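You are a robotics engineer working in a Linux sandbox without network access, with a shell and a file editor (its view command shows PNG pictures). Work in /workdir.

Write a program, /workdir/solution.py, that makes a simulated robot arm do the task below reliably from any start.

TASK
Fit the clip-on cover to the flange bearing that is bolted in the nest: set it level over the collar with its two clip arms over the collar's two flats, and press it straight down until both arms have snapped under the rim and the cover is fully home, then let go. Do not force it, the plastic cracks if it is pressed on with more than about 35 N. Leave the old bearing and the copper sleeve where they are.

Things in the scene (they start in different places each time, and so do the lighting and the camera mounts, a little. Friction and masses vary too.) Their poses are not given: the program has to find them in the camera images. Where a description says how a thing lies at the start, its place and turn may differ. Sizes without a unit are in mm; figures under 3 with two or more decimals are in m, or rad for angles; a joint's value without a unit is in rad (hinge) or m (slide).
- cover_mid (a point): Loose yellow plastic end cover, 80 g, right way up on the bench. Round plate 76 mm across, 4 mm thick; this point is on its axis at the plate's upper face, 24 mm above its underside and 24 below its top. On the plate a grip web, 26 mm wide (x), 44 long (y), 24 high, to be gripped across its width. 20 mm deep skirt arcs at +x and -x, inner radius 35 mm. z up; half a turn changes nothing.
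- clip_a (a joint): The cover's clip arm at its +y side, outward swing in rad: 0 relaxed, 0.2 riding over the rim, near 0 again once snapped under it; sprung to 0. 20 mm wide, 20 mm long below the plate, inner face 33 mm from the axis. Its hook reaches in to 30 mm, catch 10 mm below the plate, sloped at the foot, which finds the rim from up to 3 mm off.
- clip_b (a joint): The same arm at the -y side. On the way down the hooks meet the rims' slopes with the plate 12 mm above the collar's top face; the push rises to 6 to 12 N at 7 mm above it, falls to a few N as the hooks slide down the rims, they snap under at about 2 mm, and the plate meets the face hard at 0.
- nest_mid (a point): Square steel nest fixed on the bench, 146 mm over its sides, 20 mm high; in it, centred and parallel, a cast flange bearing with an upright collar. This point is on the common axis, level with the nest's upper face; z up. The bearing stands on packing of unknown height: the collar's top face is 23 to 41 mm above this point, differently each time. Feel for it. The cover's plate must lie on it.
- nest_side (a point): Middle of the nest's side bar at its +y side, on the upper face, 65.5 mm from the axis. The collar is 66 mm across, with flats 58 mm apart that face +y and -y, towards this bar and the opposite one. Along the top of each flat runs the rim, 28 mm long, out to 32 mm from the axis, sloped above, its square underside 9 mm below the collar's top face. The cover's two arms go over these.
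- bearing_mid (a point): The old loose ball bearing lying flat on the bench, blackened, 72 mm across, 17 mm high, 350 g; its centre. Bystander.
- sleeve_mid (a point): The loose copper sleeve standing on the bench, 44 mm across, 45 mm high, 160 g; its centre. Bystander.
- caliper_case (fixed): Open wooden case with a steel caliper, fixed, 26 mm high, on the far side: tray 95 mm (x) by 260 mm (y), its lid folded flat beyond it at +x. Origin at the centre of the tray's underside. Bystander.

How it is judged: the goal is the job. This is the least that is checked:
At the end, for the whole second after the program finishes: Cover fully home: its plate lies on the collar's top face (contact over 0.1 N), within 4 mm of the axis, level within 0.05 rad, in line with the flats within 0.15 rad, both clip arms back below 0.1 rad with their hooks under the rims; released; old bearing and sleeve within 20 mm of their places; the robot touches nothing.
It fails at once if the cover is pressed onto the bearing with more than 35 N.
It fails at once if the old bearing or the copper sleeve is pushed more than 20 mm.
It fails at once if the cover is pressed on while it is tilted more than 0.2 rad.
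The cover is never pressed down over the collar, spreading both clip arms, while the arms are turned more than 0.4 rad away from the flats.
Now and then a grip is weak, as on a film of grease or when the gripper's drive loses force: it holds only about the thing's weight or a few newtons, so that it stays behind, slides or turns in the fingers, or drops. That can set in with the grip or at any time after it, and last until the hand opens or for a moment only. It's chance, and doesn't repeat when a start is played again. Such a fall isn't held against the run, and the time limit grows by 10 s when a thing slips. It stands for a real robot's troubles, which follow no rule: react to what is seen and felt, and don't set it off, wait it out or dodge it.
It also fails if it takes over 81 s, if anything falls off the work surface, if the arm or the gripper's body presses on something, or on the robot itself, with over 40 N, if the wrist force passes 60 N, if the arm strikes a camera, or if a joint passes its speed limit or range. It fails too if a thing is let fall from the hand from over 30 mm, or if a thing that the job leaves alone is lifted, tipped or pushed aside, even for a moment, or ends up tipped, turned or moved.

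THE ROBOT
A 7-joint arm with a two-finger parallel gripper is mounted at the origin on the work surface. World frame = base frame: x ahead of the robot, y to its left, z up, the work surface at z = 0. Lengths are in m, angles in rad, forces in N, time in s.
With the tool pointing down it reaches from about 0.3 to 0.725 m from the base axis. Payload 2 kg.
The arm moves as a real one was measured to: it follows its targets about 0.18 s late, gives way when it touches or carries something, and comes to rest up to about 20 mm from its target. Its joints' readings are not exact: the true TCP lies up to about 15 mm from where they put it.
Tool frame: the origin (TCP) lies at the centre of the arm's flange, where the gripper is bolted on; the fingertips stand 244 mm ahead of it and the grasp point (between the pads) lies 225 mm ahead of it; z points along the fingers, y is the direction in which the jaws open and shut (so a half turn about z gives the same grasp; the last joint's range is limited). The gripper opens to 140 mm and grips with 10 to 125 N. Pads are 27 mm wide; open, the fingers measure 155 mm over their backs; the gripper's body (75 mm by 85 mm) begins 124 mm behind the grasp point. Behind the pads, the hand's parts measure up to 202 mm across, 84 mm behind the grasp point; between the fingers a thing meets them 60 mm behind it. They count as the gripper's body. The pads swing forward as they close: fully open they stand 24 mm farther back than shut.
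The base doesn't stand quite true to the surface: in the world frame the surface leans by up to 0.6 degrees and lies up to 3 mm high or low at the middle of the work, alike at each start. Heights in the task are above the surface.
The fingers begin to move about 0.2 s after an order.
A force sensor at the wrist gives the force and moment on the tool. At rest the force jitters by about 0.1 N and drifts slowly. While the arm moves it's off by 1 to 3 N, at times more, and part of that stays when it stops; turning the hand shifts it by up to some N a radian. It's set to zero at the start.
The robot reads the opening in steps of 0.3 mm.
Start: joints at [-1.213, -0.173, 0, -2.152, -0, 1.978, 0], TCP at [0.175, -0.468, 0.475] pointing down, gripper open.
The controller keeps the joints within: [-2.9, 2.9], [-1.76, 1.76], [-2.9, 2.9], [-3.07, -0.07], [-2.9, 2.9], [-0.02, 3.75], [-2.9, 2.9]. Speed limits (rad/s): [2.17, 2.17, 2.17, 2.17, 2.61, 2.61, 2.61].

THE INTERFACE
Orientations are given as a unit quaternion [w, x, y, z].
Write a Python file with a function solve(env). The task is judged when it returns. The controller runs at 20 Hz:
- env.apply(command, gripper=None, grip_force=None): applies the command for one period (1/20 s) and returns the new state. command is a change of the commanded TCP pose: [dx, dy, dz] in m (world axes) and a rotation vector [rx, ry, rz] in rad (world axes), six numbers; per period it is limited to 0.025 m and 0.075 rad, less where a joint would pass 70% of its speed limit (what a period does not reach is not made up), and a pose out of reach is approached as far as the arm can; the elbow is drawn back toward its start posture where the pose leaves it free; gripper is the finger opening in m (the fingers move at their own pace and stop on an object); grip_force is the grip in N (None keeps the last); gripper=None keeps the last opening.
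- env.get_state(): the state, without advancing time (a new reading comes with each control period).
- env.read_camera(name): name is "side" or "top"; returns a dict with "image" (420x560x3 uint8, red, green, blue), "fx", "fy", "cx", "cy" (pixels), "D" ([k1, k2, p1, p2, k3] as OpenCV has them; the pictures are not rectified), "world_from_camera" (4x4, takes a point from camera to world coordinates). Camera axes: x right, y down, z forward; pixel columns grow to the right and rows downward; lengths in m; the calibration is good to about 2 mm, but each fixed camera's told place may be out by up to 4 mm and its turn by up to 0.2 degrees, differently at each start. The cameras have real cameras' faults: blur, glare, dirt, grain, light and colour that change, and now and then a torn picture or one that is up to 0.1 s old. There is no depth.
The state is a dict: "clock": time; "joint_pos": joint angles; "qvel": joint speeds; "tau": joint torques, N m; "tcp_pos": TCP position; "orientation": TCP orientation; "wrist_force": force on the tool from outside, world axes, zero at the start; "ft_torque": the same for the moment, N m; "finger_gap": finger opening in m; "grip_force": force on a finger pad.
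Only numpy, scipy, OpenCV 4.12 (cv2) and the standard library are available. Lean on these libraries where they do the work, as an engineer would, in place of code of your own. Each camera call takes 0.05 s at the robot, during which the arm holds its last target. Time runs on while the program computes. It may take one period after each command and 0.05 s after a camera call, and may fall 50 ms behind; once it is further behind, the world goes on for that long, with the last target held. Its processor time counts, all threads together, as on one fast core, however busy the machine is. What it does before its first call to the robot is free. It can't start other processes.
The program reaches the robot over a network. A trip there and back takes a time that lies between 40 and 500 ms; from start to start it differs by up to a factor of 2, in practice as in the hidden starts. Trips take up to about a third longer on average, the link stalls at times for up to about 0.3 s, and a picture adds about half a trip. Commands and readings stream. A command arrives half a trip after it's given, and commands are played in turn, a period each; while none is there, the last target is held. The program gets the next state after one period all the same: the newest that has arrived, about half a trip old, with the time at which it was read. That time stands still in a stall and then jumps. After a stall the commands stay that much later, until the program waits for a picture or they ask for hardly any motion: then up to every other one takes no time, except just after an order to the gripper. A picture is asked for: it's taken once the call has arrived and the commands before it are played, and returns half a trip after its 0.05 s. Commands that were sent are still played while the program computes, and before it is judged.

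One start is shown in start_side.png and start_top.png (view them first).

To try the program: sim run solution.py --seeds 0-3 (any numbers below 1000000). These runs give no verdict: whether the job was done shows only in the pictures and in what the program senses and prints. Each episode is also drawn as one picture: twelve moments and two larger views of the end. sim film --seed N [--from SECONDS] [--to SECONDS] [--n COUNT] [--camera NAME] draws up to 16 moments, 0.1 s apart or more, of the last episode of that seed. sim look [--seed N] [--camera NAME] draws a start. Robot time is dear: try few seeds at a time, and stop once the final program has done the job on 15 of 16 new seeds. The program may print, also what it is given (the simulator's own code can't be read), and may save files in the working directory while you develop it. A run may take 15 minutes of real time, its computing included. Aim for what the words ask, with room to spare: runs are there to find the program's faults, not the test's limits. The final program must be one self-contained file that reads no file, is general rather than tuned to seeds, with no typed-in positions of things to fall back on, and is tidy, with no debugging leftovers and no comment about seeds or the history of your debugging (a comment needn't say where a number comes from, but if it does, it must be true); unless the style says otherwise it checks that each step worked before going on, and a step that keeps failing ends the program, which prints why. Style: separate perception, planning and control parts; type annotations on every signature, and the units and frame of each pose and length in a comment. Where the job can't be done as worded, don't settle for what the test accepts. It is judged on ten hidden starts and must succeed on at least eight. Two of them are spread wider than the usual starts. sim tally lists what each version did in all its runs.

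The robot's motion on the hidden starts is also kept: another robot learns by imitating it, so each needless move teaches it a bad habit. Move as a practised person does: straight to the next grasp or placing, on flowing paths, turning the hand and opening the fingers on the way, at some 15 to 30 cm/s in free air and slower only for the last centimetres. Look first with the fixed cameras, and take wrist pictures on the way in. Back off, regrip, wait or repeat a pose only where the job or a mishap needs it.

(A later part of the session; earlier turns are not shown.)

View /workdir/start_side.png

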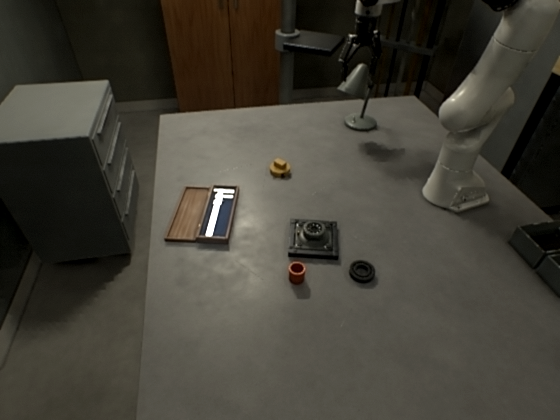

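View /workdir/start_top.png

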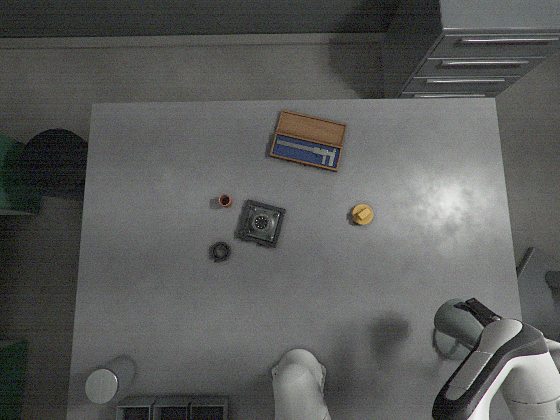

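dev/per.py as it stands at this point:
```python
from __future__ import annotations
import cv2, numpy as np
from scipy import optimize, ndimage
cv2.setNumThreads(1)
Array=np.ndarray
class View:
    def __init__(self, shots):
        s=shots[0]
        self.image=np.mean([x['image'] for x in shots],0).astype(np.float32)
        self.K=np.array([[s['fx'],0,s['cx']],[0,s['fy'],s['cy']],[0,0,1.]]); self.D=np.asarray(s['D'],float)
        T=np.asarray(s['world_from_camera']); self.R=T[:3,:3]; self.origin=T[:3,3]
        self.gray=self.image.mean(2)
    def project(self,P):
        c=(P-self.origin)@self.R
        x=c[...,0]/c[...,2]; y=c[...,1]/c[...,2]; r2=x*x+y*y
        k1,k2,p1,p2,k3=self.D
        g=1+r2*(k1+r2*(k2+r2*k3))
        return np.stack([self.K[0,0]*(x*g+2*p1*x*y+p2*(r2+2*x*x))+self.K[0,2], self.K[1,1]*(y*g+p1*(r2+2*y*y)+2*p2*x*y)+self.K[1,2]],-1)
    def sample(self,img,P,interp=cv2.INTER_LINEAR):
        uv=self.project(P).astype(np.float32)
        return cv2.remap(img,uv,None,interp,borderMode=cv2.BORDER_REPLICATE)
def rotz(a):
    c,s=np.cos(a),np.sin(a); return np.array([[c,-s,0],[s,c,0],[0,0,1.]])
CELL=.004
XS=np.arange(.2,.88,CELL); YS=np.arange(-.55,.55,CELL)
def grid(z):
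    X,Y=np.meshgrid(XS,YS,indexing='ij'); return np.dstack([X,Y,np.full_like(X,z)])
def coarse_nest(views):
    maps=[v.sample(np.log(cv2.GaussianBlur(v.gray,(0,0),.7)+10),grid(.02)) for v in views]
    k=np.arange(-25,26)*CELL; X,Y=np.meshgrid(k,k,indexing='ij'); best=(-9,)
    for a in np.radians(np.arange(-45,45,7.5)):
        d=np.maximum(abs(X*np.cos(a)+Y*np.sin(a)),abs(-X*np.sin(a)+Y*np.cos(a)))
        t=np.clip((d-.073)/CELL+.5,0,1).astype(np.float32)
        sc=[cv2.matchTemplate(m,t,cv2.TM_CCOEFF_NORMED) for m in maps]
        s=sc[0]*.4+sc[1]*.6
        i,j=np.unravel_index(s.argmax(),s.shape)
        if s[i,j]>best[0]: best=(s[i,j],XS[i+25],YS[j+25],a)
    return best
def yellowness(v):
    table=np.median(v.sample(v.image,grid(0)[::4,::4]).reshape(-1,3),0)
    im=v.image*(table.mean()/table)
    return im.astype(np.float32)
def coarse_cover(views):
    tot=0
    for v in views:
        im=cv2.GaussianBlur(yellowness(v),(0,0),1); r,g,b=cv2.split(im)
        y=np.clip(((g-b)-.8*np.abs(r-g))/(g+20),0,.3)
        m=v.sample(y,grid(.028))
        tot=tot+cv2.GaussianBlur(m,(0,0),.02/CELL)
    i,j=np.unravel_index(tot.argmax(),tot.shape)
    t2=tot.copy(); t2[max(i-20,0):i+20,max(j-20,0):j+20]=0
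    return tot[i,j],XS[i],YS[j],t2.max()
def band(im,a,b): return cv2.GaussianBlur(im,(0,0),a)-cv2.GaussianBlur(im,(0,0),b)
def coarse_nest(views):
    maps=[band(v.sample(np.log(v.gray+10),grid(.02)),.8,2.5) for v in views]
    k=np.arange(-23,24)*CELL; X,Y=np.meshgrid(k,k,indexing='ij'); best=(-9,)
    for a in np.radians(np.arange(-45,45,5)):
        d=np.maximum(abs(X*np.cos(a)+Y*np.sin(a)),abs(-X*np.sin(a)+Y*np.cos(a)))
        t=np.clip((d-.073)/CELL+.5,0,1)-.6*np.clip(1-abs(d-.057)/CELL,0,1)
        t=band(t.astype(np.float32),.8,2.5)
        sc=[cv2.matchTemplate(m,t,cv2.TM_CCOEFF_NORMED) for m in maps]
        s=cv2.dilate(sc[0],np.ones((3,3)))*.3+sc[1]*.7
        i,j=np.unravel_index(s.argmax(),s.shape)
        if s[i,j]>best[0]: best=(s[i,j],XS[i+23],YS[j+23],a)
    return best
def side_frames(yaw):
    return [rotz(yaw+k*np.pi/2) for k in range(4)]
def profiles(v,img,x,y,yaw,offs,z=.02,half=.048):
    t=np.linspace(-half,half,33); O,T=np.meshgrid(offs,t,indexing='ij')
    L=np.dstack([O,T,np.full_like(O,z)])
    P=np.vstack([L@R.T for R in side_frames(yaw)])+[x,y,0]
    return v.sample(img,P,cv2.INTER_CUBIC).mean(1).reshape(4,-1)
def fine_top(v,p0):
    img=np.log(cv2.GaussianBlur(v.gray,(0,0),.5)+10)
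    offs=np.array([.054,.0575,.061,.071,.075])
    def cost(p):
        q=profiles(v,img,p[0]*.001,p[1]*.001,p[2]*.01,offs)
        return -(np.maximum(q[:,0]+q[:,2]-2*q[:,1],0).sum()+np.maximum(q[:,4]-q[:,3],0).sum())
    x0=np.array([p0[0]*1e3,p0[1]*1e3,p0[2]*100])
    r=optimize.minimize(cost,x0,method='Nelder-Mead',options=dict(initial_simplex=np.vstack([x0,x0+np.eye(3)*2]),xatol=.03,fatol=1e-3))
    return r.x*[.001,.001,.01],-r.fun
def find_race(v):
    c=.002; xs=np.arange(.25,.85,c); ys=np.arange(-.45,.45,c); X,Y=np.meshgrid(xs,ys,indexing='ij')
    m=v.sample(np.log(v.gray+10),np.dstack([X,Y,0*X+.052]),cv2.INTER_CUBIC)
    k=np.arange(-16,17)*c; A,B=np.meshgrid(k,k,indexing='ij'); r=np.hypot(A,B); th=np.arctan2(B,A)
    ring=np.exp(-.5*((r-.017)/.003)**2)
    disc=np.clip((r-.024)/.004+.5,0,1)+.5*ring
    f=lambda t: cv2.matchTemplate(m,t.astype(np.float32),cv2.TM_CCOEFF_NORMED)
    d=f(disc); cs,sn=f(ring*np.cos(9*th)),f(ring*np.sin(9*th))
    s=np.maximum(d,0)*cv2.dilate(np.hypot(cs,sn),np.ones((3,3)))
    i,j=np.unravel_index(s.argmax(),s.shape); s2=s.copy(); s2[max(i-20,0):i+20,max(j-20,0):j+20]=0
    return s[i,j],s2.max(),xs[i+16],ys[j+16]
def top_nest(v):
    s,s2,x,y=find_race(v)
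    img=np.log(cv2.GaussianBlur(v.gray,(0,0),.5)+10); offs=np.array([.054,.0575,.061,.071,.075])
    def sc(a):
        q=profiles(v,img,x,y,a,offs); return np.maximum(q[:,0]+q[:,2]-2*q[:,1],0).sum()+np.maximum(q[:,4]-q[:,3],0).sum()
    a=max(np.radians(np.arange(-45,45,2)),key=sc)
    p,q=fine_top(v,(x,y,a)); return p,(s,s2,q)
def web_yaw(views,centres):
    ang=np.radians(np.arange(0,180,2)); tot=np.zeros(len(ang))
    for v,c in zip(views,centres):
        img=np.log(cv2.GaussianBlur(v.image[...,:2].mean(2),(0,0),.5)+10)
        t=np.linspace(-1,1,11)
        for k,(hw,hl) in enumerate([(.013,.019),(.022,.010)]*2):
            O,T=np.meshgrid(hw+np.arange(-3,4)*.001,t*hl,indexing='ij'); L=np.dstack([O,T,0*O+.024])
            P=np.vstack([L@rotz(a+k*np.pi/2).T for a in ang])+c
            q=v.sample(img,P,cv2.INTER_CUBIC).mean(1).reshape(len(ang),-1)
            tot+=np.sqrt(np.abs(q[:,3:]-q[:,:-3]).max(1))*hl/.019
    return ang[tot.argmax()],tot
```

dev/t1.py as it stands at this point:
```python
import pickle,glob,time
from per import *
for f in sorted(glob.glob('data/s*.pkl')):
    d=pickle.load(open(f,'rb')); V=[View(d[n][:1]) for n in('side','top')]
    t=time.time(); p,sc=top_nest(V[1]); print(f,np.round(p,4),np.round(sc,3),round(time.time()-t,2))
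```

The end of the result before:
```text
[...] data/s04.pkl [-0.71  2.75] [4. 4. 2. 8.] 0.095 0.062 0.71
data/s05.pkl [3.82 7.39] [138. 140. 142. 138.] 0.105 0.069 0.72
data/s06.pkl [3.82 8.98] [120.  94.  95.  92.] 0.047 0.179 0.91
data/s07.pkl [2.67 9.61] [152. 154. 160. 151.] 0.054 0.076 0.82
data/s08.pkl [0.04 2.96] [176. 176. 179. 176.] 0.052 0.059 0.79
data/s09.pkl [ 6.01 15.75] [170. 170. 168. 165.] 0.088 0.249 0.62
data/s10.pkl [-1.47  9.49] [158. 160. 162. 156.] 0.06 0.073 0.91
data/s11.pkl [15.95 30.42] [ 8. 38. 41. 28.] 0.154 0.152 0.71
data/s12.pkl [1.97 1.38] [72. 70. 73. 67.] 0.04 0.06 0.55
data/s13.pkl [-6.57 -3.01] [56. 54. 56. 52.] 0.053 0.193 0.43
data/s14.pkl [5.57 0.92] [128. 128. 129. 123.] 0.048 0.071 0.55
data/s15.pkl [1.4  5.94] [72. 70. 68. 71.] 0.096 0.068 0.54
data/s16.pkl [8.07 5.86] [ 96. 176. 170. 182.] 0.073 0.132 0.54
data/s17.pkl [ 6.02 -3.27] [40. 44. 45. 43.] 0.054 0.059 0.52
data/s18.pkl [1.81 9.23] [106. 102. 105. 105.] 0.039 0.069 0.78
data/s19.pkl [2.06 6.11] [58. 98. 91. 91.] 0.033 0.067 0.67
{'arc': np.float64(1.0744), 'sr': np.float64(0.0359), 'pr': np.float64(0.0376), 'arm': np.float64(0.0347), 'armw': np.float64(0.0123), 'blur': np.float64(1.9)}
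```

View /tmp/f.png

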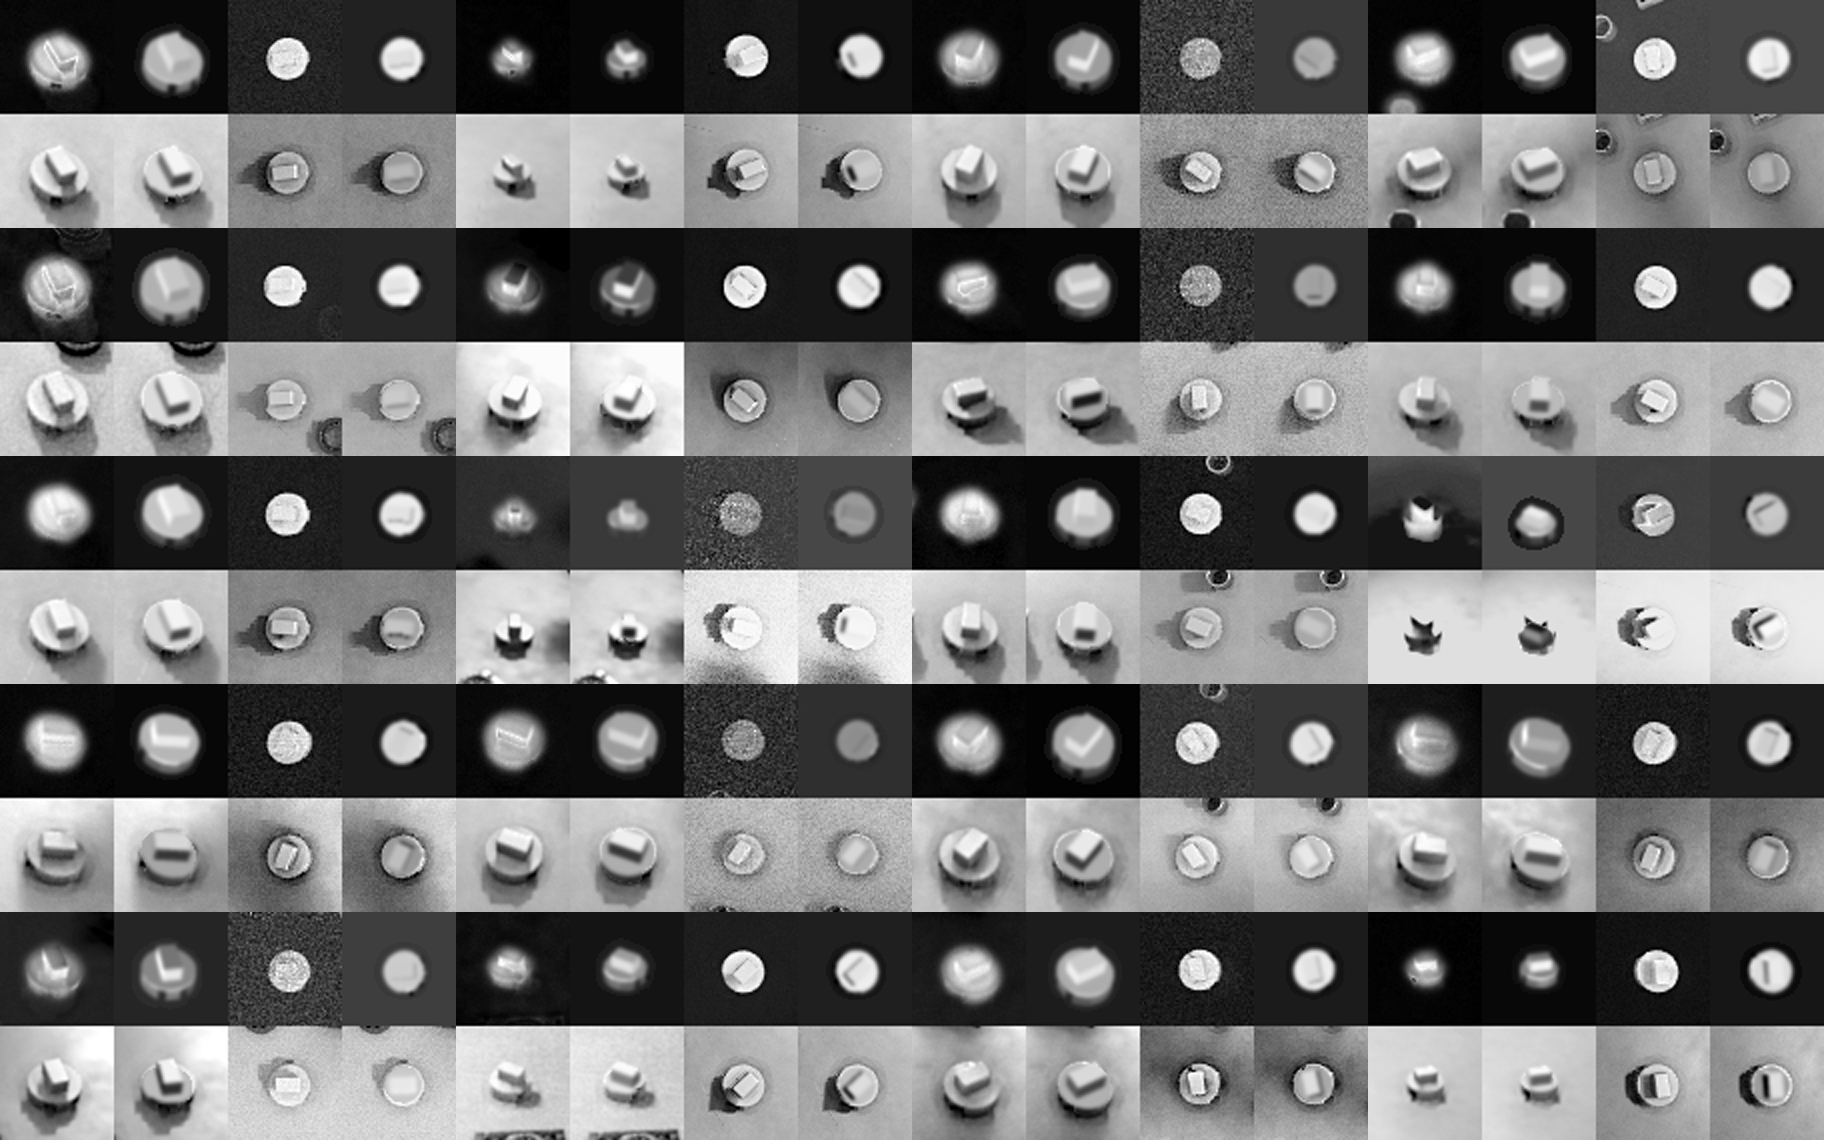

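```bash
cd /workdir; cat > solution.py <<'E'
"""Fit the clip-on cover to the flange bearing in the nest.

Lengths are in m, angles in rad, forces in N and times in s. "World" is the robot's base
frame. The cover frame has its origin at cover_mid and the nest frame at nest_mid; both
have z up and y towards a clip arm or a flat. The "tip" is the point between the shut
fingertips, where the joint readings put it.
"""
from __future__ import annotations

from dataclasses import dataclass
from typing import Any, Callable, Optional, Sequence

import cv2
import numpy as np
from scipy import interpolate, optimize
from scipy.spatial.transform import Rotation

cv2.setNumThreads(1)
Array = np.ndarray

# Cover, lengths in m in the cover frame.
PLATE_RADIUS = 0.038
PLATE_THICKNESS = 0.004
PLATE_HEIGHT = 0.024  # plate's upper face above the skirt's lower edge
SKIRT_DEPTH = 0.020
SKIRT_RADIUS = 0.037
SKIRT_HALF_ARC = 1.05  # rad
WEB_HALF = (0.013, 0.022)
WEB_HEIGHT = 0.024

# Nest and bearing, lengths in m in the nest frame.
NEST_HEIGHT = 0.020
NEST_OUTER = 0.073
NEST_INNER = 0.058
COLLAR_RANGE = (0.023, 0.041)  # height of the collar's top face
RACE_RADIUS = 0.024
BALL_CIRCLE = 0.017
BALL_COUNT = 9

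# Hand, lengths in m in the tool frame.
TIP = np.array([0.0, 0.0, 0.244])
PAD_HALF = (0.004, 0.0135)

PERIOD = 0.05  # s
UP = np.array([0.0, 0.0, 1.0])


class StepFailed(Exception):
    """A step of the job did not work and cannot be mended."""


def turn(angle: float) -> Array:
    """Matrix of a turn about z by `angle` (rad)."""
    c, s = np.cos(angle), np.sin(angle)
    return np.array([[c, -s, 0.0], [s, c, 0.0], [0.0, 0.0, 1.0]])


def wrap(angle: float, period: float) -> float:
    """`angle` (rad) brought within half a period of zero."""
    return (angle + period / 2) % period - period / 2


QUARTERS = [turn(k * np.pi / 2) for k in range(4)]


# --------------------------------------------------------------------------------------
# Perception
# --------------------------------------------------------------------------------------

def plane_grid(xs: Array, ys: Array, z: float) -> Array:
    """Points (m) of a level grid, x along the rows and y along the columns."""
    x, y = np.meshgrid(xs, ys, indexing="ij")
    return np.dstack([x, y, np.full_like(x, z)])


def bench_grid(cell: float, z: float) -> Array:
    """Grid over the part of the bench that the arm works on (m, world)."""
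    return plane_grid(np.arange(0.22, 0.86, cell), np.arange(-0.54, 0.54, cell), z)


class View:
    """One picture with its calibration, white-balanced on the grey bench."""

    def __init__(self, shot: dict[str, Any]) -> None:
        self.focal = np.array([shot["fx"], shot["fy"]])  # px
        self.centre = np.array([shot["cx"], shot["cy"]])  # px
        self.distortion = np.asarray(shot["D"], float)
        pose = np.asarray(shot["world_from_camera"])
        self.axes, self.origin = pose[:3, :3], pose[:3, 3]  # world, m
        image = shot["image"].astype(np.float32)
        bench = np.median(self.sample(image, bench_grid(0.02, 0.0)).reshape(-1, 3), axis=0) + 1
        self.image = image * (bench.mean() / bench)
        self.luma = cv2.cvtColor(self.image, cv2.COLOR_RGB2GRAY)
        self.yellow = self.luma - self.image[..., 2]

    def project(self, points: Array) -> Array:
        """Pixels of `points` (m, world), for an array of any shape."""
        local = (points - self.origin) @ self.axes
        x, y = local[..., 0] / local[..., 2], local[..., 1] / local[..., 2]
        k1, k2, p1, p2, k3 = self.distortion
        r2 = x * x + y * y
        gain = 1 + r2 * (k1 + r2 * (k2 + r2 * k3))
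        bent = [x * gain + 2 * p1 * x * y + p2 * (r2 + 2 * x * x),
                y * gain + 2 * p2 * x * y + p1 * (r2 + 2 * y * y)]
        return np.stack(bent, axis=-1) * self.focal + self.centre

    def sample(self, channel: Array, points: Array) -> Array:
        """Values of an image `channel` at a 2-D grid of `points` (m, world)."""
        pixels = self.project(points).astype(np.float32)
        return cv2.remap(channel, pixels, None, cv2.INTER_CUBIC, borderMode=cv2.BORDER_REPLICATE)

    def level_step(self, point: Array, shift: Array) -> Array:
        """Level move (m, world) that shifts the image of `point` (m, world) by `shift` (px)."""
        slope = (self.project(point + 1e-3 * np.eye(3)[:2]) - self.project(point)).T / 1e-3
        return np.append(np.linalg.solve(slope, shift), 0.0)

    def log_luma(self) -> Array:
        """Lightly smoothed brightness in which an edge's contrast does not depend on the light."""
        return np.log(cv2.GaussianBlur(self.luma, (0, 0), 0.5) + 10)


class Patch:
    """A window of a view in which polygon models are drawn and compared with the picture."""

    FINE = 4  # subpixels to a pixel

    def __init__(self, view: View, centre: Array, half: tuple[int, int]) -> None:
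        """`centre` in m, world; `half` is half the width and height in px."""
        self.view = view
        self.middle = np.round(view.project(centre))
        self.corner = self.middle - half
        self.width, self.height = 2 * half[0] + 1, 2 * half[1] + 1
        rows, columns = np.indices((self.height * self.FINE, self.width * self.FINE)) // self.FINE
        self.owner = (rows * self.width + columns).ravel()

    def crop(self, channel: Array, shift: Sequence[float] = (0.0, 0.0)) -> Array:
        """The window's pixels as a vector, with the window moved by `shift` (px)."""
        middle = tuple(map(float, self.middle + shift))
        return cv2.getRectSubPix(channel, (self.width, self.height), middle).ravel().astype(float)

    def draw(self, faces: list[Array], axes: Array, origin: Array) -> Array:
        """Share of each pixel that each face covers, the background first.

        `faces` (m, model frame) come from back to front; `axes` and `origin` (m) give the
        model's pose in the world.
        """
        pixels = self.view.project(np.vstack(faces) @ axes.T + origin) - self.corner
        corners = np.round(((pixels + 0.5) * self.FINE - 0.5) * 16).astype(np.int32)
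        labels = np.zeros((self.height * self.FINE, self.width * self.FINE), np.uint8)
        ends = np.cumsum([len(face) for face in faces])
        for label, polygon in enumerate(np.split(corners, ends[:-1]), start=1):
            cv2.fillPoly(labels, [polygon], label, cv2.LINE_8, 4)
        count = len(faces) + 1
        shares = np.bincount(self.owner * count + labels.ravel(),
                             minlength=self.width * self.height * count)
        return shares.reshape(-1, count).astype(np.float32) / self.FINE ** 2

    def blur(self, layers: Array, sigma: float) -> Array:
        """Columns of window pixels blurred by `sigma` (px)."""
        size = 2 * int(2.5 * sigma) + 1
        image = layers.reshape(self.height, self.width, -1)
        return cv2.GaussianBlur(image, (size, size), sigma).reshape(layers.shape)

    def grow(self, mask: Array, reach: int) -> Array:
        """A mask of window pixels widened by `reach` (px)."""
        disc = cv2.getStructuringElement(cv2.MORPH_ELLIPSE, (2 * reach + 1,) * 2)
        return cv2.dilate(mask.reshape(self.height, self.width).astype(np.uint8), disc).ravel() > 0


def unexplained(layers: Array, values: Array) -> Array:
    """What is left of pixel `values` when each layer is given the shade that fits best."""
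    layers = layers.astype(float)
    normal = layers.T @ layers + 1e-2 * np.eye(layers.shape[1])
    return values - layers @ np.linalg.solve(normal, layers.T @ values)


def refine(residual: Callable[[Array], Array], start: Array, steps: Sequence[float]) -> Array:
    """Robust Gauss-Newton fit. Drawn models change in small jumps, hence the wide `steps`."""
    guess = np.array(start, float)
    for _ in range(7):
        error = residual(guess)
        slope = np.array([residual(guess + d) - residual(guess - d) for d in np.diag(steps)]).T / 2
        weight = (1 + (error / (1.5 * error.std() + 1e-9)) ** 2) ** -0.25
        move = np.linalg.lstsq(slope * weight[:, None], -error * weight, rcond=None)[0]
        guess += np.clip(move, -3, 3) * steps
        if np.abs(move).max() < 0.25:
            break
    return guess


def pixel_shifts(reach: int) -> Array:
    """All whole shifts of up to `reach` px along both image axes."""
    return np.indices((2 * reach + 1,) * 2).reshape(2, -1).T - float(reach)


def arc(radius: float, z: float, start: float = 0.0, end: float = 2 * np.pi) -> Array:
    """Points (m, model frame) of a level arc about the z axis."""
    angles = np.linspace(start, end, 2 + int(abs(end - start) / 0.2))
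    return np.column_stack([radius * np.cos(angles), radius * np.sin(angles), np.full(len(angles), z)])


def rectangle(half_x: float, half_y: float, z: float) -> Array:
    """Corners (m, model frame) of a level rectangle, anticlockwise."""
    return np.array([[half_x, -half_y, z], [half_x, half_y, z], [-half_x, half_y, z], [-half_x, -half_y, z]])


def wall(top: Array, z: float) -> Array:
    """The upright face that hangs from the line `top` down to height `z` (m, model frame)."""
    return np.vstack([top, top[::-1] * [1, 1, 0] + z * UP])


def block(top: Array, z: float, eye: Array) -> list[Array]:
    """Faces seen from `eye` of a block from the rectangle `top` down to `z` (m, model frame)."""
    edges = [top[[k, (k + 1) % 4]] for k in range(4)]
    return [wall(e, z) for e in edges if np.cross(eye - e[0], e[1] - e[0])[2] > 0] + [top]


def nest_faces(collar: float, eye: Array) -> list[Array]:
    """Faces of the nest and of its bearing with the top at height `collar` (m, nest frame)."""
    bearing = np.arctan2(eye[1], eye[0])
    flange, flange_half = collar - 0.0345, 0.0545
    neck, neck_radius, dome_radius, rim = collar - 0.027, 0.0318, 0.0473, 0.0305
    behind, before = [rectangle(NEST_OUTER, NEST_OUTER, 0.0)], []
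    for axes in QUARTERS:
        bars = [np.array([[NEST_INNER, 0, 0], [NEST_OUTER, 0, 0], [NEST_OUTER, s * NEST_OUTER, 0],
                          [NEST_INNER, s * NEST_INNER, 0]]) @ axes.T for s in (-1, 1)]
        if (eye @ axes)[0] > NEST_OUTER:
            before += bars + [wall(rectangle(NEST_OUTER, NEST_OUTER, 0.0)[:2], -NEST_HEIGHT) @ axes.T]
        else:
            behind += bars
    quadrant = rectangle(flange_half / 2, flange_half / 2, flange) + [flange_half / 2, flange_half / 2, 0]
    casting = [quadrant @ axes.T for axes in QUARTERS]
    cuts = bearing + np.linspace(-2.2, 2.2, 7)
    casting += [np.vstack([arc(neck_radius, neck, a, b), arc(dome_radius, flange, b, a)])
                for a, b in zip(cuts, cuts[1:])]
    flats = [1.0, rim, 1.0]
    cuts = bearing + np.linspace(-np.pi / 2, np.pi / 2, 4)
    top = [wall(arc(neck_radius, collar, a, b).clip(np.negative(flats), flats), neck)
           for a, b in zip(cuts, cuts[1:])]
    top += [arc(neck_radius, collar).clip(np.negative(flats), flats), arc(RACE_RADIUS, collar), arc(0.012, collar)]
    return behind + casting + before + top


def cover_faces(eye: Array) -> list[Array]:
    """Faces of the cover (m, cover frame): the skirt, arms and plate, then the web."""
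    bearing = np.arctan2(eye[1], eye[0])
    lower = []
    for side in (0.0, np.pi):
        cuts = side + np.linspace(-SKIRT_HALF_ARC, SKIRT_HALF_ARC, 4)
        lower += [arc(SKIRT_RADIUS, -PLATE_THICKNESS, a, b) for a, b in zip(cuts, cuts[1:])]
        lower.append(rectangle(0.010, 0.0355, -PLATE_THICKNESS)[1:3] @ turn(side).T)
    lower.sort(key=lambda edge: edge.mean(axis=0) @ eye)
    cuts = bearing + np.linspace(-np.pi / 2, np.pi / 2, 4)
    rim = [wall(arc(PLATE_RADIUS, 0.0, a, b), -PLATE_THICKNESS) for a, b in zip(cuts, cuts[1:])]
    return ([wall(edge, -PLATE_HEIGHT) for edge in lower] + rim + [arc(PLATE_RADIUS, 0.0)]
            + block(rectangle(*WEB_HALF, WEB_HEIGHT), 0.0, eye))


@dataclass
class Nest:
    position: Array  # nest_mid as the top camera sees it; m, world
    side_position: Array  # nest_mid as the side camera sees it; m, world
    yaw: float  # rad, world
    collar: float  # height of the collar's top face; m, nest frame


@dataclass
class Cover:
    position: Array  # cover_mid; m, world
    yaw: float  # rad, world
    tilt: float = 0.0  # about the cover's x axis; rad
    misfit: float = 0.0  # share of the picture's colour that the model does not explain


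def ball_pattern(x: Array, y: Array) -> Array:
    """Complex pattern of the race's ring of balls at `x`, `y` (m, nest frame)."""
    ring = np.exp(-0.5 * ((np.hypot(x, y) - BALL_CIRCLE) / 0.003) ** 2)
    return ring * np.exp(1j * BALL_COUNT * np.arctan2(y, x))


def find_race(top: View) -> Array:
    """Centre (m, world) of the dark race with its ring of bright balls on top of the collar."""
    cell, reach = 0.002, 16
    grid = bench_grid(cell, NEST_HEIGHT + np.mean(COLLAR_RANGE))
    plan = top.sample(np.log(top.luma + 10), grid)
    x, y = (np.indices((2 * reach + 1,) * 2) - reach) * cell
    balls = ball_pattern(x, y)
    disc = np.clip((np.hypot(x, y) - RACE_RADIUS) / 0.004 + 0.5, 0, 1) + 0.5 * np.abs(balls)
    dark, real, imaginary = (cv2.matchTemplate(plan, t.astype(np.float32), cv2.TM_CCOEFF_NORMED)
                             for t in (disc, balls.real, balls.imag))
    score = dark * cv2.dilate(np.hypot(real, imaginary), np.ones((3, 3)))
    row, column = np.unravel_index(score.argmax(), score.shape)
    return grid[row + reach, column + reach]


def fit_nest_square(top: View, race: Array) -> tuple[Array, float]:
    """nest_mid (m, world) and the yaw of the nest's sides (rad), from their edges and dark gaps."""
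    image = top.log_luma()
    lines = plane_grid(np.array([0.054, 0.0575, 0.061, 0.071, 0.075]), np.linspace(-0.048, 0.048, 33), 0.0)
    lines = np.vstack([lines @ axes.T for axes in QUARTERS])

    def cost(pose: Array) -> float:
        shade = top.sample(image, lines @ turn(pose[2]).T + [*pose[:2], NEST_HEIGHT])
        flange, gap, bar, inside, outside = shade.mean(axis=1).reshape(4, -1).T
        return -float(np.maximum(flange + bar - 2 * gap, 0).sum() + np.maximum(outside - inside, 0).sum())

    start = min((np.array([*race[:2], yaw]) for yaw in np.radians(np.arange(-45, 45, 2))), key=cost)
    simplex = np.vstack([start, start + np.diag([0.002, 0.002, 0.02])])
    fit = optimize.minimize(cost, start, method="Nelder-Mead",
                            options={"initial_simplex": simplex, "xatol": 2e-4, "fatol": 1e-2})
    if fit.fun > -0.5:
        raise StepFailed("the nest is not to be seen")
    return np.array([*fit.x[:2], NEST_HEIGHT]), float(fit.x[2])


def fit_nest_side(side: View, start: Array, yaw: float) -> tuple[Array, float]:
    """nest_mid (m, world) in the side view and the collar's height (m, nest frame)."""
    axes = turn(yaw)
    eye = (side.origin - start) @ axes
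    patch = Patch(side, start, (44, 34))
    image = np.sqrt(side.luma + 5)
    cuts = yaw + np.linspace(0, 2 * np.pi, 17)
    ground = [np.vstack([[0, 0, -NEST_HEIGHT], arc(0.16, -NEST_HEIGHT, a, b)]) @ axes for a, b in zip(cuts, cuts[1:])]

    def layers(pose: Array, around: list[Array]) -> Array:
        faces = around + nest_faces(pose[2], eye)
        return patch.blur(patch.draw(faces, axes, np.array([*pose[:2], NEST_HEIGHT])), 0.8)

    def region(pose: Array) -> Array:
        return patch.grow(layers(pose, [])[:, 0] < 0.5, 2)

    used = region(np.array([*start[:2], COLLAR_RANGE[1]]))
    shifts = pixel_shifts(4)
    crops = np.array([patch.crop(image, shift)[used] for shift in shifts]).T
    heights = np.linspace(*COLLAR_RANGE, 5)
    costs = np.array([unexplained(layers(np.array([*start[:2], h]), [])[used], crops).var(axis=0)
                      for h in heights]) / crops.var(axis=0)
    height, shift = np.unravel_index(costs.argmin(), costs.shape)
    pose = np.array([*(start + side.level_step(start, shifts[shift]))[:2], heights[height]])
    used = region(pose)
    values = patch.crop(image)[used]
    pose = refine(lambda p: unexplained(layers(p, ground)[used], values), pose, [0.0007, 0.001, 0.001])
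    return np.array([*pose[:2], NEST_HEIGHT]), float(pose[2])


def find_nest(side: View, top: View) -> Nest:
    """Locate the nest and the collar in the two pictures."""
    race = find_race(top)
    position, yaw = fit_nest_square(top, race)
    side_position, collar = fit_nest_side(side, position, yaw)
    return Nest(position, side_position, yaw, collar)


def find_yellow(views: Sequence[View]) -> Optional[Array]:
    """Rough cover_mid (m, world) of the cover lying on the bench, if it is to be seen."""
    cell = 0.004
    grid = bench_grid(cell, PLATE_HEIGHT)
    score = np.zeros(grid.shape[:2], np.float32)
    for view in views:
        red, green, blue = cv2.split(cv2.GaussianBlur(view.image, (0, 0), 1.0))
        yellow = np.clip((green - blue - 0.8 * np.abs(red - green)) / (green + 20), 0, 0.3)
        score += cv2.GaussianBlur(view.sample(yellow, grid), (0, 0), 0.02 / cell) / len(views)
    return grid[np.unravel_index(score.argmax(), score.shape)] if score.max() > 0.03 else None


def centre_on_colour(view: View, start: Array, axes: Array, reach: int) -> Array:
    """cover_mid (m, world) moved level, by up to `reach` px, to where the cover's outline is yellowest."""
    patch = Patch(view, start, (24, 24))
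    outline = 1 - patch.blur(patch.draw(cover_faces((view.origin - start) @ axes), axes, start), 1.0)[:, 0]
    used = patch.grow(outline > 0.5, 4)
    shifts = pixel_shifts(reach)
    scores = [patch.crop(view.yellow, shift)[used] @ (outline[used] - outline[used].mean()) for shift in shifts]
    return start + view.level_step(start, shifts[np.argmax(scores)])


def fit_plate(top: View, start: Array) -> Array:
    """cover_mid (m, world) from the round outline that the top camera sees."""
    start = centre_on_colour(top, start, np.eye(3), 5)
    patch = Patch(top, start, (16, 16))
    values = patch.crop(top.yellow)
    faces = [arc(SKIRT_RADIUS, -SKIRT_DEPTH), arc(PLATE_RADIUS, 0.0)]

    def residual(xy: Array) -> Array:
        return unexplained(patch.blur(patch.draw(faces, np.eye(3), np.append(xy, start[2])), 0.6), values)

    return np.append(refine(residual, start[:2], [0.001, 0.001]), start[2])


def web_edges(view: View, position: Array, yaws: Array) -> Array:
    """How clearly the edges of the web's top show for each of `yaws` (rad), at `position` (m, world)."""
    image = view.log_luma()
    score = np.zeros(len(yaws))
    for quarter, axes in enumerate(QUARTERS):
        across, along = WEB_HALF[quarter % 2], WEB_HALF[1 - quarter % 2] - 0.003
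        lines = plane_grid(across + np.arange(-3, 4) * 0.001, np.linspace(-along, along, 11), WEB_HEIGHT) @ axes.T
        points = np.vstack([lines @ turn(yaw).T for yaw in yaws]) + position
        shade = view.sample(image, points).mean(axis=1).reshape(len(yaws), -1)
        score += along * np.sqrt(np.abs(shade[:, 3:] - shade[:, :-3]).max(axis=1))
    return score


def find_cover(side: View, top: View, side_offset: Array) -> Optional[Cover]:
    """Locate the loose cover. The side camera sees things `side_offset` (m, world) from the top one."""
    rough = find_yellow([side, top])
    if rough is None:
        return None
    position = fit_plate(top, rough)
    yaws = np.radians(np.arange(0, 180, 2))
    score = web_edges(top, position, yaws) + web_edges(side, position + side_offset, yaws)
    return Cover(position, float(yaws[score.argmax()]))


def fit_held_cover(side: View, empty: View, guess: Cover) -> Cover:
    """Locate the cover between the fingers, at the height of `guess`.

    `empty` is an earlier picture from the same camera and supplies the background.
    """
    start = centre_on_colour(side, guess.position, turn(guess.yaw), 9)
    eye = (side.origin - start) @ turn(guess.yaw)
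    patch = Patch(side, start, (24, 24))
    body = cover_faces(eye)
    web_count = len(block(rectangle(*WEB_HALF, WEB_HEIGHT), 0.0, eye))
    used = patch.grow(patch.draw(body, turn(guess.yaw), start)[:, 0] < 0.5, 4)
    luma, yellow = patch.crop(np.sqrt(side.luma + 5))[used], patch.crop(side.yellow)[used]
    old_luma, old_yellow = patch.crop(np.sqrt(empty.luma + 5))[used], patch.crop(empty.yellow)[used]
    rows, columns = np.indices((patch.height, patch.width)).reshape(2, -1)[:, used]
    angles = np.arctan2(rows - patch.height // 2, columns - patch.width // 2)
    sectors = np.maximum(np.cos(angles[:, None] - np.arange(8) * np.pi / 4) - 0.7, 0) / 0.3
    shadings = sectors * (old_luma / old_luma.mean())[:, None]

    def residual(pose: Array) -> Array:
        x, y, tilt, grip = pose
        tipped = Rotation.from_euler("x", tilt).as_matrix()
        far, near = ([face @ tipped for face in block(
            rectangle(*PAD_HALF, 0.07) + [s * (WEB_HALF[0] + PAD_HALF[0]), grip, 0], 0.001, eye)]
            for s in np.sign(eye[0]) * np.array([-1, 1]))
        faces = body[:-web_count] + far + body[-web_count:] + near
        shares = patch.draw(faces, turn(guess.yaw) @ tipped, np.array([x, y, start[2]]))
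        sharp, soft = patch.blur(shares, 0.8)[used], patch.blur(shares, 2.0)[used]
        return np.concatenate([
            unexplained(np.column_stack([soft, soft[:, 0] * old_yellow]), yellow) / yellow.std(),
            unexplained(np.column_stack([sharp, sharp[:, :1] * shadings]), luma) / luma.std()])

    pose = min((np.array([*start[:2], 0.0, grip]) for grip in np.arange(-0.021, 0.022, 0.007)),
               key=lambda p: residual(p).var())
    pose = refine(residual, pose, [0.0007, 0.001, 0.03, 0.002])
    return Cover(np.array([*pose[:2], start[2]]), guess.yaw, float(pose[2]), float(residual(pose)[:len(yellow)].var()))


# --------------------------------------------------------------------------------------
# Planning
# --------------------------------------------------------------------------------------

CRUISE = 0.28  # m/s
ACCELERATION = 0.5  # m/s^2
TURN_RATE = 1.2  # rad/s
TOUCH_SPEED = 0.03  # m/s
WRIST_LIMIT = 2.65  # rad


@dataclass
class Waypoint:
    tip: Array  # m, world
    yaw: float  # of the tool's x axis; rad, world
    progress: float  # distance along the path; m


def plan_path(points: Sequence[Array], yaws: tuple[float, float], turn_after: float = 0.0,
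              end_speed: float = 0.0, cruise: float = CRUISE) -> list[Waypoint]:
    """One waypoint per period along a smooth curve guided by `points` (m, world).

    The hand turns between `yaws` (rad), from `turn_after` (m) along the curve until shortly
    before its end, which is passed at `end_speed` (m/s).
    """
    degree = min(3, len(points) - 1)
    knots = np.concatenate([np.zeros(degree), np.linspace(0, 1, len(points) - degree + 1), np.ones(degree)])
    curve = interpolate.BSpline(knots, np.array(points), degree)(np.linspace(0, 1, 300))
    gaps = np.linalg.norm(np.diff(curve, axis=0), axis=1) + 1e-9
    distance = np.concatenate([[0.0], np.cumsum(gaps)])
    share = np.clip((distance - turn_after) / (0.88 * distance[-1] - turn_after), 0, 1)
    yaw = yaws[0] + (yaws[1] - yaws[0]) * share ** 2 * (3 - 2 * share)
    bend = np.linalg.norm(np.gradient(np.gradient(curve, distance, axis=0), distance, axis=0), axis=1)
    speed = np.minimum(np.sqrt(2 * ACCELERATION / (bend + 1e-6)), TURN_RATE / (np.abs(np.gradient(yaw, distance)) + 1e-6))
    speed = np.minimum(speed, cruise)
    speed[0], speed[-1] = 0.0, end_speed
    reachable = speed[None] ** 2 + 2 * ACCELERATION * np.abs(distance[:, None] - distance[None])
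    speed = np.sqrt(reachable.min(axis=1))
    times = np.concatenate([[0.0], np.cumsum(2 * gaps / (speed[1:] + speed[:-1]))])
    ticks = np.linspace(0, times[-1], int(np.ceil(times[-1] / PERIOD)) + 1)[1:]
    samples = interpolate.interp1d(times, np.column_stack([curve, yaw, distance]), axis=0)(ticks)
    return [Waypoint(row[:3], row[3], row[4]) for row in samples]


def hand_yaws(cover: Cover, nest: Nest, now: float) -> tuple[float, float]:
    """Tool yaws (rad, world) for gripping and for fitting, with the least turning from `now`."""
    def choices(position: Array, yaw: float) -> list[float]:
        azimuth = np.arctan2(position[1], position[0])
        return [y for y in yaw + np.pi * np.arange(-2.5, 3) if abs(azimuth - y) < WRIST_LIMIT]

    pairs = [(grip, fit) for grip in choices(cover.position, cover.yaw) for fit in choices(nest.position, nest.yaw)]
    return min(pairs, key=lambda pair: 0.5 * abs(pair[0] - now) + abs(pair[1] - pair[0]))


def reach_points(start: Array, goal: Array) -> list[Array]:
    """Guide points (m, world) from the start pose to `goal`, arriving from above.

    At the start the fingers straddle the desk lamp's shade, so the hand rises first.
    """
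    high = start + 0.10 * UP
    middle = (start + goal) / 2 * [1, 1, 0]
    middle *= max(1.0, 0.42 / np.linalg.norm(middle))
    heading = middle - start * [1, 1, 0]
    heading /= np.linalg.norm(heading)
    return [start, start + 0.05 * UP, high, high + 0.13 * heading, middle + (high[2] - 0.07) * UP,
            goal + 0.10 * UP, goal + 0.05 * UP, goal]


def hop_points(start: Array, goal: Array, height: float) -> list[Array]:
    """Guide points (m, world) straight up from `start`, across at `height` and down to `goal`."""
    over_start, over_goal = np.append(start[:2], height), np.append(goal[:2], height)
    return [start, (start + over_start) / 2, over_start, over_goal, (over_goal + goal) / 2, goal]


# --------------------------------------------------------------------------------------
# Control
# --------------------------------------------------------------------------------------

ARM_LAG = 0.18  # s
GRIP_FORCE = 60.0
OPENING = 0.066  # m


def pointing_down(yaw: float) -> Rotation:
    """Tool orientation (world) with the fingers down and x at `yaw` (rad)."""
    return Rotation.from_euler("xz", [np.pi, yaw])


class Arm:
    """Leads the tip along reference poses and trims away the arm's sag and friction."""

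    def __init__(self, env: Any) -> None:
        self.env = env
        self.state = env.get_state()
        self.delay = 0.45  # from a command until its effect is read; s
        self.sent_position, self.sent_rotation = np.array(self.state["tcp_pos"]), self.rotation  # TCP; m, world
        self.goal = self.tip  # m, world
        self.yaw = float(self.rotation.as_euler("xyz")[2])  # rad, world
        self.trim = np.zeros(6)  # added to the reference: shift (m) and rotation vector (rad), world
        self.log: list[Array] = []  # clock, reference tip and yaw, trim

    @property
    def rotation(self) -> Rotation:
        """Measured tool orientation, world."""
        return Rotation.from_quat(self.state["orientation"], scalar_first=True)

    @property
    def tip(self) -> Array:
        """Measured tip; m, world."""
        return self.state["tcp_pos"] + self.rotation.apply(TIP)

    @property
    def force(self) -> Array:
        """Wrist force; N, world."""
        return np.array(self.state["wrist_force"])

    def look(self, camera: str) -> View:
        """Take a picture."""
        shot = self.env.read_camera(camera)
        self.state = self.env.get_state()
        return View(shot)

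    def look_both(self) -> tuple[View, View]:
        """Take the side and the top picture, and time the link by them."""
        before = self.state["clock"]
        views = self.look("side"), self.look("top")
        trip = ((self.state["clock"] - before) / 2 - PERIOD) / 1.5
        self.delay = ARM_LAG + float(np.clip(trip + 0.03, 0.05, 0.5))
        return views

    def step(self, goal: Array, yaw: Optional[float] = None, opening: Optional[float] = None,
             free: bool = True) -> None:
        """Send one period's reference: `goal` (m, world), `yaw` (rad, world), jaw `opening` (m).

        The trim only learns while the hand is `free` of contact.
        """
        self.goal, self.yaw = np.array(goal), self.yaw if yaw is None else yaw
        clock = self.state["clock"]
        self.log = self.log[-40:] + [np.concatenate([[clock], self.goal, [self.yaw], self.trim])]
        rotation = Rotation.from_rotvec(self.trim[3:]) * pointing_down(self.yaw)
        shift = self.goal + self.trim[:3] - rotation.apply(TIP) - self.sent_position
        twist = (rotation * self.sent_rotation.inv()).as_rotvec()
        shift *= min(1.0, 0.024 / (np.linalg.norm(shift) + 1e-12))
        twist *= min(1.0, 0.072 / (np.linalg.norm(twist) + 1e-12))
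        self.sent_position = self.sent_position + shift
        self.sent_rotation = Rotation.from_rotvec(twist) * self.sent_rotation
        self.state = self.env.apply(np.concatenate([shift, twist]), opening, GRIP_FORCE)
        if free and self.state["clock"] > clock:
            self._learn_trim()

    def _learn_trim(self) -> None:
        """Move the trim towards the gap between the reading and the command that caused it.

        A direction in which the reference moves fast is left alone, since there the gap
        mostly shows the link's changing delay.
        """
        log = np.array(self.log)
        moments = self.state["clock"] - self.delay + np.array([-0.2, 0.0, 0.1])
        early, then, late = np.array([np.interp(moments, log[:, 0], column) for column in log.T[1:]]).T
        gap = np.concatenate([then[:3] - self.tip, (pointing_down(then[3]) * self.rotation.inv()).as_rotvec()])
        rate = np.abs(late - early)[:4] / 0.3
        level = np.hypot(rate[0], rate[1])
        unrest = np.array([level / 0.025, level / 0.025, rate[2] / 0.01, level / 0.1, level / 0.1, rate[3] / 0.1])
        self.trim += 0.18 * np.exp(-unrest ** 2) * (then[4:] + gap - self.trim)
        self.trim = np.clip(self.trim, -np.repeat([0.025, 0.06], 3), np.repeat([0.025, 0.06], 3))

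    def hold(self, duration: float, opening: Optional[float] = None, free: bool = True) -> None:
        """Keep the reference for `duration` (s)."""
        for _ in range(round(duration / PERIOD)):
            self.step(self.goal, opening=opening, free=free)

    def follow(self, path: list[Waypoint]) -> None:
        for point in path:
            self.step(point.tip, point.yaw)


def solve(env: Any) -> None:
    arm = Arm(env)
    side, top = arm.look_both()
    nest = find_nest(side, top)
    cover = find_cover(side, top, nest.side_position - nest.position)
    print(nest, cover, arm.delay)
    grip_yaw, fit_yaw = hand_yaws(cover, nest, arm.yaw)
    for p in plan_path(reach_points(arm.goal, cover.position + 0.03 * UP), (arm.yaw, grip_yaw), 0.2, TOUCH_SPEED):
        arm.step(p.tip, p.yaw, OPENING if p.progress > 0.25 else None)
    F = []
    for i in range(60):
        arm.step(arm.goal - TOUCH_SPEED * PERIOD * UP)
        F.append(arm.force[2])
        if i > 10 and F[-1] - np.median(F[-10:]) > 2.5:
            break
    print('touch', arm.tip, arm.tip - cover.position, arm.trim)
    arm.step(np.append(arm.goal[:2], arm.tip[2] - 0.002), opening=0.0, free=False)
    for i in range(30):
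        arm.hold(PERIOD, free=False)
        if arm.state['grip_force'] > 40: break
    arm.hold(0.1, free=False)
    grasp = arm.tip
    print('grasp', grasp - cover.position, arm.state['finger_gap'], arm.force)
    home = grasp[2] + nest.collar
    hover = np.append(nest.position[:2], home + 0.045)
    arm.follow(plan_path(hop_points(arm.goal, hover, 0.15), (arm.yaw, fit_yaw), 0.04))
    arm.hold(0.3)
    view = arm.look('side'); tip = arm.tip
    held = fit_held_cover(view, side, Cover(np.append(nest.side_position[:2] + (tip - hover)[:2], tip[2] - grasp[2] + PLATE_HEIGHT), nest.yaw))
    target = tip + nest.side_position - held.position
    print('held', held, 'corr', target - tip, tip - hover)
    env.note('hover', nest=nest, held=held, tip=tip, grasp=grasp, cover=cover, target=target)
    target[2] = home + 0.028
    arm.follow(plan_path([arm.goal, target + 0.008 * UP, target], (arm.yaw, arm.yaw), 0, 0.012, 0.04))
    f0 = arm.force[2]
    for i in range(150):
        off = np.linalg.norm((arm.tip - target)[:2])
        touching = arm.force[2] - f0 > 1.5 or arm.tip[2] - home < 0.018
        if i < 30 and off > 0.001 and not touching and arm.goal[2] - home < 0.023: arm.hold(PERIOD); continue
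        arm.step(arm.goal - 0.015 * PERIOD * UP, free=not touching)
        if arm.force[2] - f0 > (4 if arm.tip[2] - home > 0.016 else 15): break
    arm.hold(0.5, free=False)
    print('end', (arm.tip - target)[:2], arm.tip[2] - home, arm.force)
    view = arm.look('side')
    env.note('end', tip=arm.tip, home=home)
    h2 = fit_held_cover(view, side, Cover(np.append(nest.side_position[:2], arm.tip[2] - grasp[2] + PLATE_HEIGHT), nest.yaw))
    print('seated', h2.position - nest.side_position, h2.tilt, h2.misfit)
    arm.step(np.append(arm.goal[:2], arm.tip[2]), free=False); arm.hold(0.2, free=False)
    arm.hold(0.5, OPENING, free=False)
    arm.follow(plan_path([arm.goal, arm.goal + 0.09 * UP], (arm.yaw, arm.yaw)))
    arm.look('side')
E
cat > dev/rec.py <<'E'

import pickle as _pk, hashlib as _hl, time as _tm
_solve=solve
class _Rec:
    def __init__(s,env): s.e=env; s.L=[]; s.I=[]; s.N=[]
    def get_state(s): return s.e.get_state()
    def note(s,tag,**k): s.N.append((tag,len(s.I)-1,len(s.L),{a:(dict(vars(b)) if hasattr(b,'__dict__') else np.copy(b)) for a,b in k.items()}))
    def apply(s,c,g=None,f=None):
        st=s.e.apply(c,g,f); s.L.append((np.array(c),g,st)); s.tick(); return st
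    def tick(s):
        if len(s.L)%100==0: s.save()
    def read_camera(s,n):
        r=s.e.read_camera(n); s.I.append((n,r,s.e.get_state(),len(s.L))); return r
    def save(s):
        h=_hl.md5([i for i in s.I if i[0]=='top'][0][1]['world_from_camera'].tobytes()).hexdigest()[:6]
        _pk.dump((s.L,s.I,s.N),open('data/r%s_%s.pkl'%(_TAG,h),'wb')); return h
def solve(env):
    np.set_printoptions(precision=4,suppress=True,linewidth=200)
    r=_Rec(env); r.tick=lambda:None
    try: _solve(r)
    finally: print('rec',r.save())
E
cat > dev/go.sh <<'E'
#!/bin/bash
cd /workdir; (cat solution.py; echo "_TAG='$1'"; cat dev/rec.py) > dev/run_$1.py; sim run dev/run_$1.py --seeds $2
E
chmod +x dev/go.sh
cat > dev/t2.py <<'E'
import sys; sys.path.insert(0,'.')
from solution import *
import pickle,glob,time
np.set_printoptions(precision=1,suppress=True,linewidth=200)
for f in sorted(glob.glob('data/s*.pkl')):
    d=pickle.load(open(f,'rb')); o=[]
    for k in (0,1):
        t=time.time(); s,tp=View(d['side'][k]),View(d['top'][k]); n=find_nest(s,tp); c=find_cover(s,tp,n.side_position-n.position)
        o+=[(n.side_position-n.position)[:2]*1e3,round(n.collar*1e3,1),round(np.degrees(n.yaw),1),c.position[:2]*1e3,round(np.degrees(c.yaw)),'|']
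    print(f,*o,round(time.time()-t,2))
st=np.array([.175,-.468,.2295])
for g in ([.4,-.35,.05],[.37,.38,.05]):
    P=plan_path(reach_points(st,np.array(g)),(-1.2,0),.2,.03); print(len(P)*.05,[(round(np.hypot(*(p.tip-st)[:2])*1e3),round(p.tip[2]*1e3)) for p in P[:36:2]])
E
OPENBLAS_NUM_THREADS=1 python3 dev/t2.py
```

```text
data/s00.pkl [0.2 3.9] 34.4 5.4 [414.1 317.3] 6 | [0. 4.] 34.4 5.4 [414.1 317.1] 8 | 0.28
data/s01.pkl [-2.5  5.3] 35.0 -33.2 [ 502. -366.] 20 | [-2.3  5.3] 34.8 -33.3 [ 502.1 -366. ] 20 | 0.53
data/s02.pkl [1.9 8.7] 27.6 -28.2 [610.8 277.8] 146 | [2.2 8.4] 27.2 -28.2 [611. 278.] 146 | 0.42
data/s03.pkl [ 5.6 -3.6] 36.2 30.8 [538.8 231.8] 102 | [ 6.  -3.2] 36.6 30.7 [538.7 231.8] 102 | 0.55
data/s04.pkl [0.7 0.1] 38.0 -28.9 [550.4 388.8] 4 | [0.7 0. ] 37.9 -28.9 [550.3 388.7] 4 | 0.34
data/s05.pkl [1.4 4.7] 28.8 -14.4 [451.6 198.1] 140 | [1.4 4.7] 28.8 -14.4 [451.6 198.2] 140 | 0.33
data/s06.pkl [2.6 8.5] 35.2 -8.5 [573.5 178. ] 94 | [2.8 8.4] 34.9 -8.4 [573.4 178.5] 94 | 0.4
data/s07.pkl [1.2 3.9] 24.9 -18.8 [417.5 174.8] 154 | [1.4 3.7] 24.5 -18.5 [417.5 174.8] 156 | 0.43
data/s08.pkl [-0.   0.2] 32.1 19.4 [457.8 365.8] 176 | [-0.4  0.6] 32.1 19.5 [457.7 365.9] 176 | 0.44
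data/s09.pkl [ 0.7 11.8] 40.5 19.1 [ 377.7 -297.3] 168 | [ 0.6 11.5] 40.0 19.1 [ 377.6 -296.7] 168 | 0.55
data/s10.pkl [0.5 9.6] 36.7 -24.1 [507.2 282.9] 160 | [0.4 9.7] 36.8 -24.3 [507.2 282.9] 160 | 0.4
data/s11.pkl [10.4  4.2] 26.7 -32.6 [ 494.4 -335.3] 24 | [10.5  4.1] 26.3 -32.5 [ 494.5 -336.2] 26 | 0.36
data/s12.pkl [ 3.3 -2.3] 35.1 -21.9 [385.9 380.6] 72 | [ 2.8 -1.3] 35.9 -22.3 [385.8 380.6] 72 | 0.29
data/s13.pkl [-6.5 -2.9] 35.9 -16.5 [610.9 321.3] 56 | [-6.2 -2.6] 35.9 -16.2 [611.3 321.9] 54 | 0.34
data/s14.pkl [4.1 0.1] 37.6 24.8 [526.9 351.9] 126 | [4.2 0.1] 37.4 24.7 [526.9 351.9] 126 | 0.31
data/s15.pkl [-2.1  4.7] 36.8 -31.3 [368.3 359.2] 70 | [-2.1  4.7] 36.8 -31.2 [368.3 359.3] 70 | 0.51
data/s16.pkl [7.4 3.5] 40.8 -10.0 [469.9 216.8] 176 | [6.9 2.9] 40.5 -10.6 [470.  216.8] 178 | 0.31
data/s17.pkl [ 5.1 -4.8] 31.0 -8.9 [ 456.6 -153.4] 44 | [ 5.4 -5.4] 30.6 -8.8 [ 456.6 -153.4] 46 | 0.39
data/s18.pkl [1.2 6.1] 35.7 -28.8 [477.  305.5] 100 | [1.3 6. ] 35.4 -28.6 [476.9 305.5] 100 | 0.44
data/s19.pkl [0.5 3.9] 37.2 -30.2 [ 395.8 -363.2] 96 | [0.5 4. ] 37.4 -30.2 [ 395.8 -363.2] 96 | 0.51
2.75 [(0, 231), (0, 235), (0, 245), (0, 259), (1, 279), (6, 300), (18, 314), (37, 323), (63, 326), (89, 324), (110, 317), (123, 302), (134, 280), (145, 258), (157, 242), (168, 229), (179, 217), (190, 205)]
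4.4 [(0, 231), (0, 235), (0, 245), (0, 260), (2, 279), (7, 301), (19, 315), (39, 323), (65, 326), (93, 326), (120, 324), (148, 320), (175, 316), (203, 312), (230, 307), (257, 302), (285, 296), (312, 290)]
```

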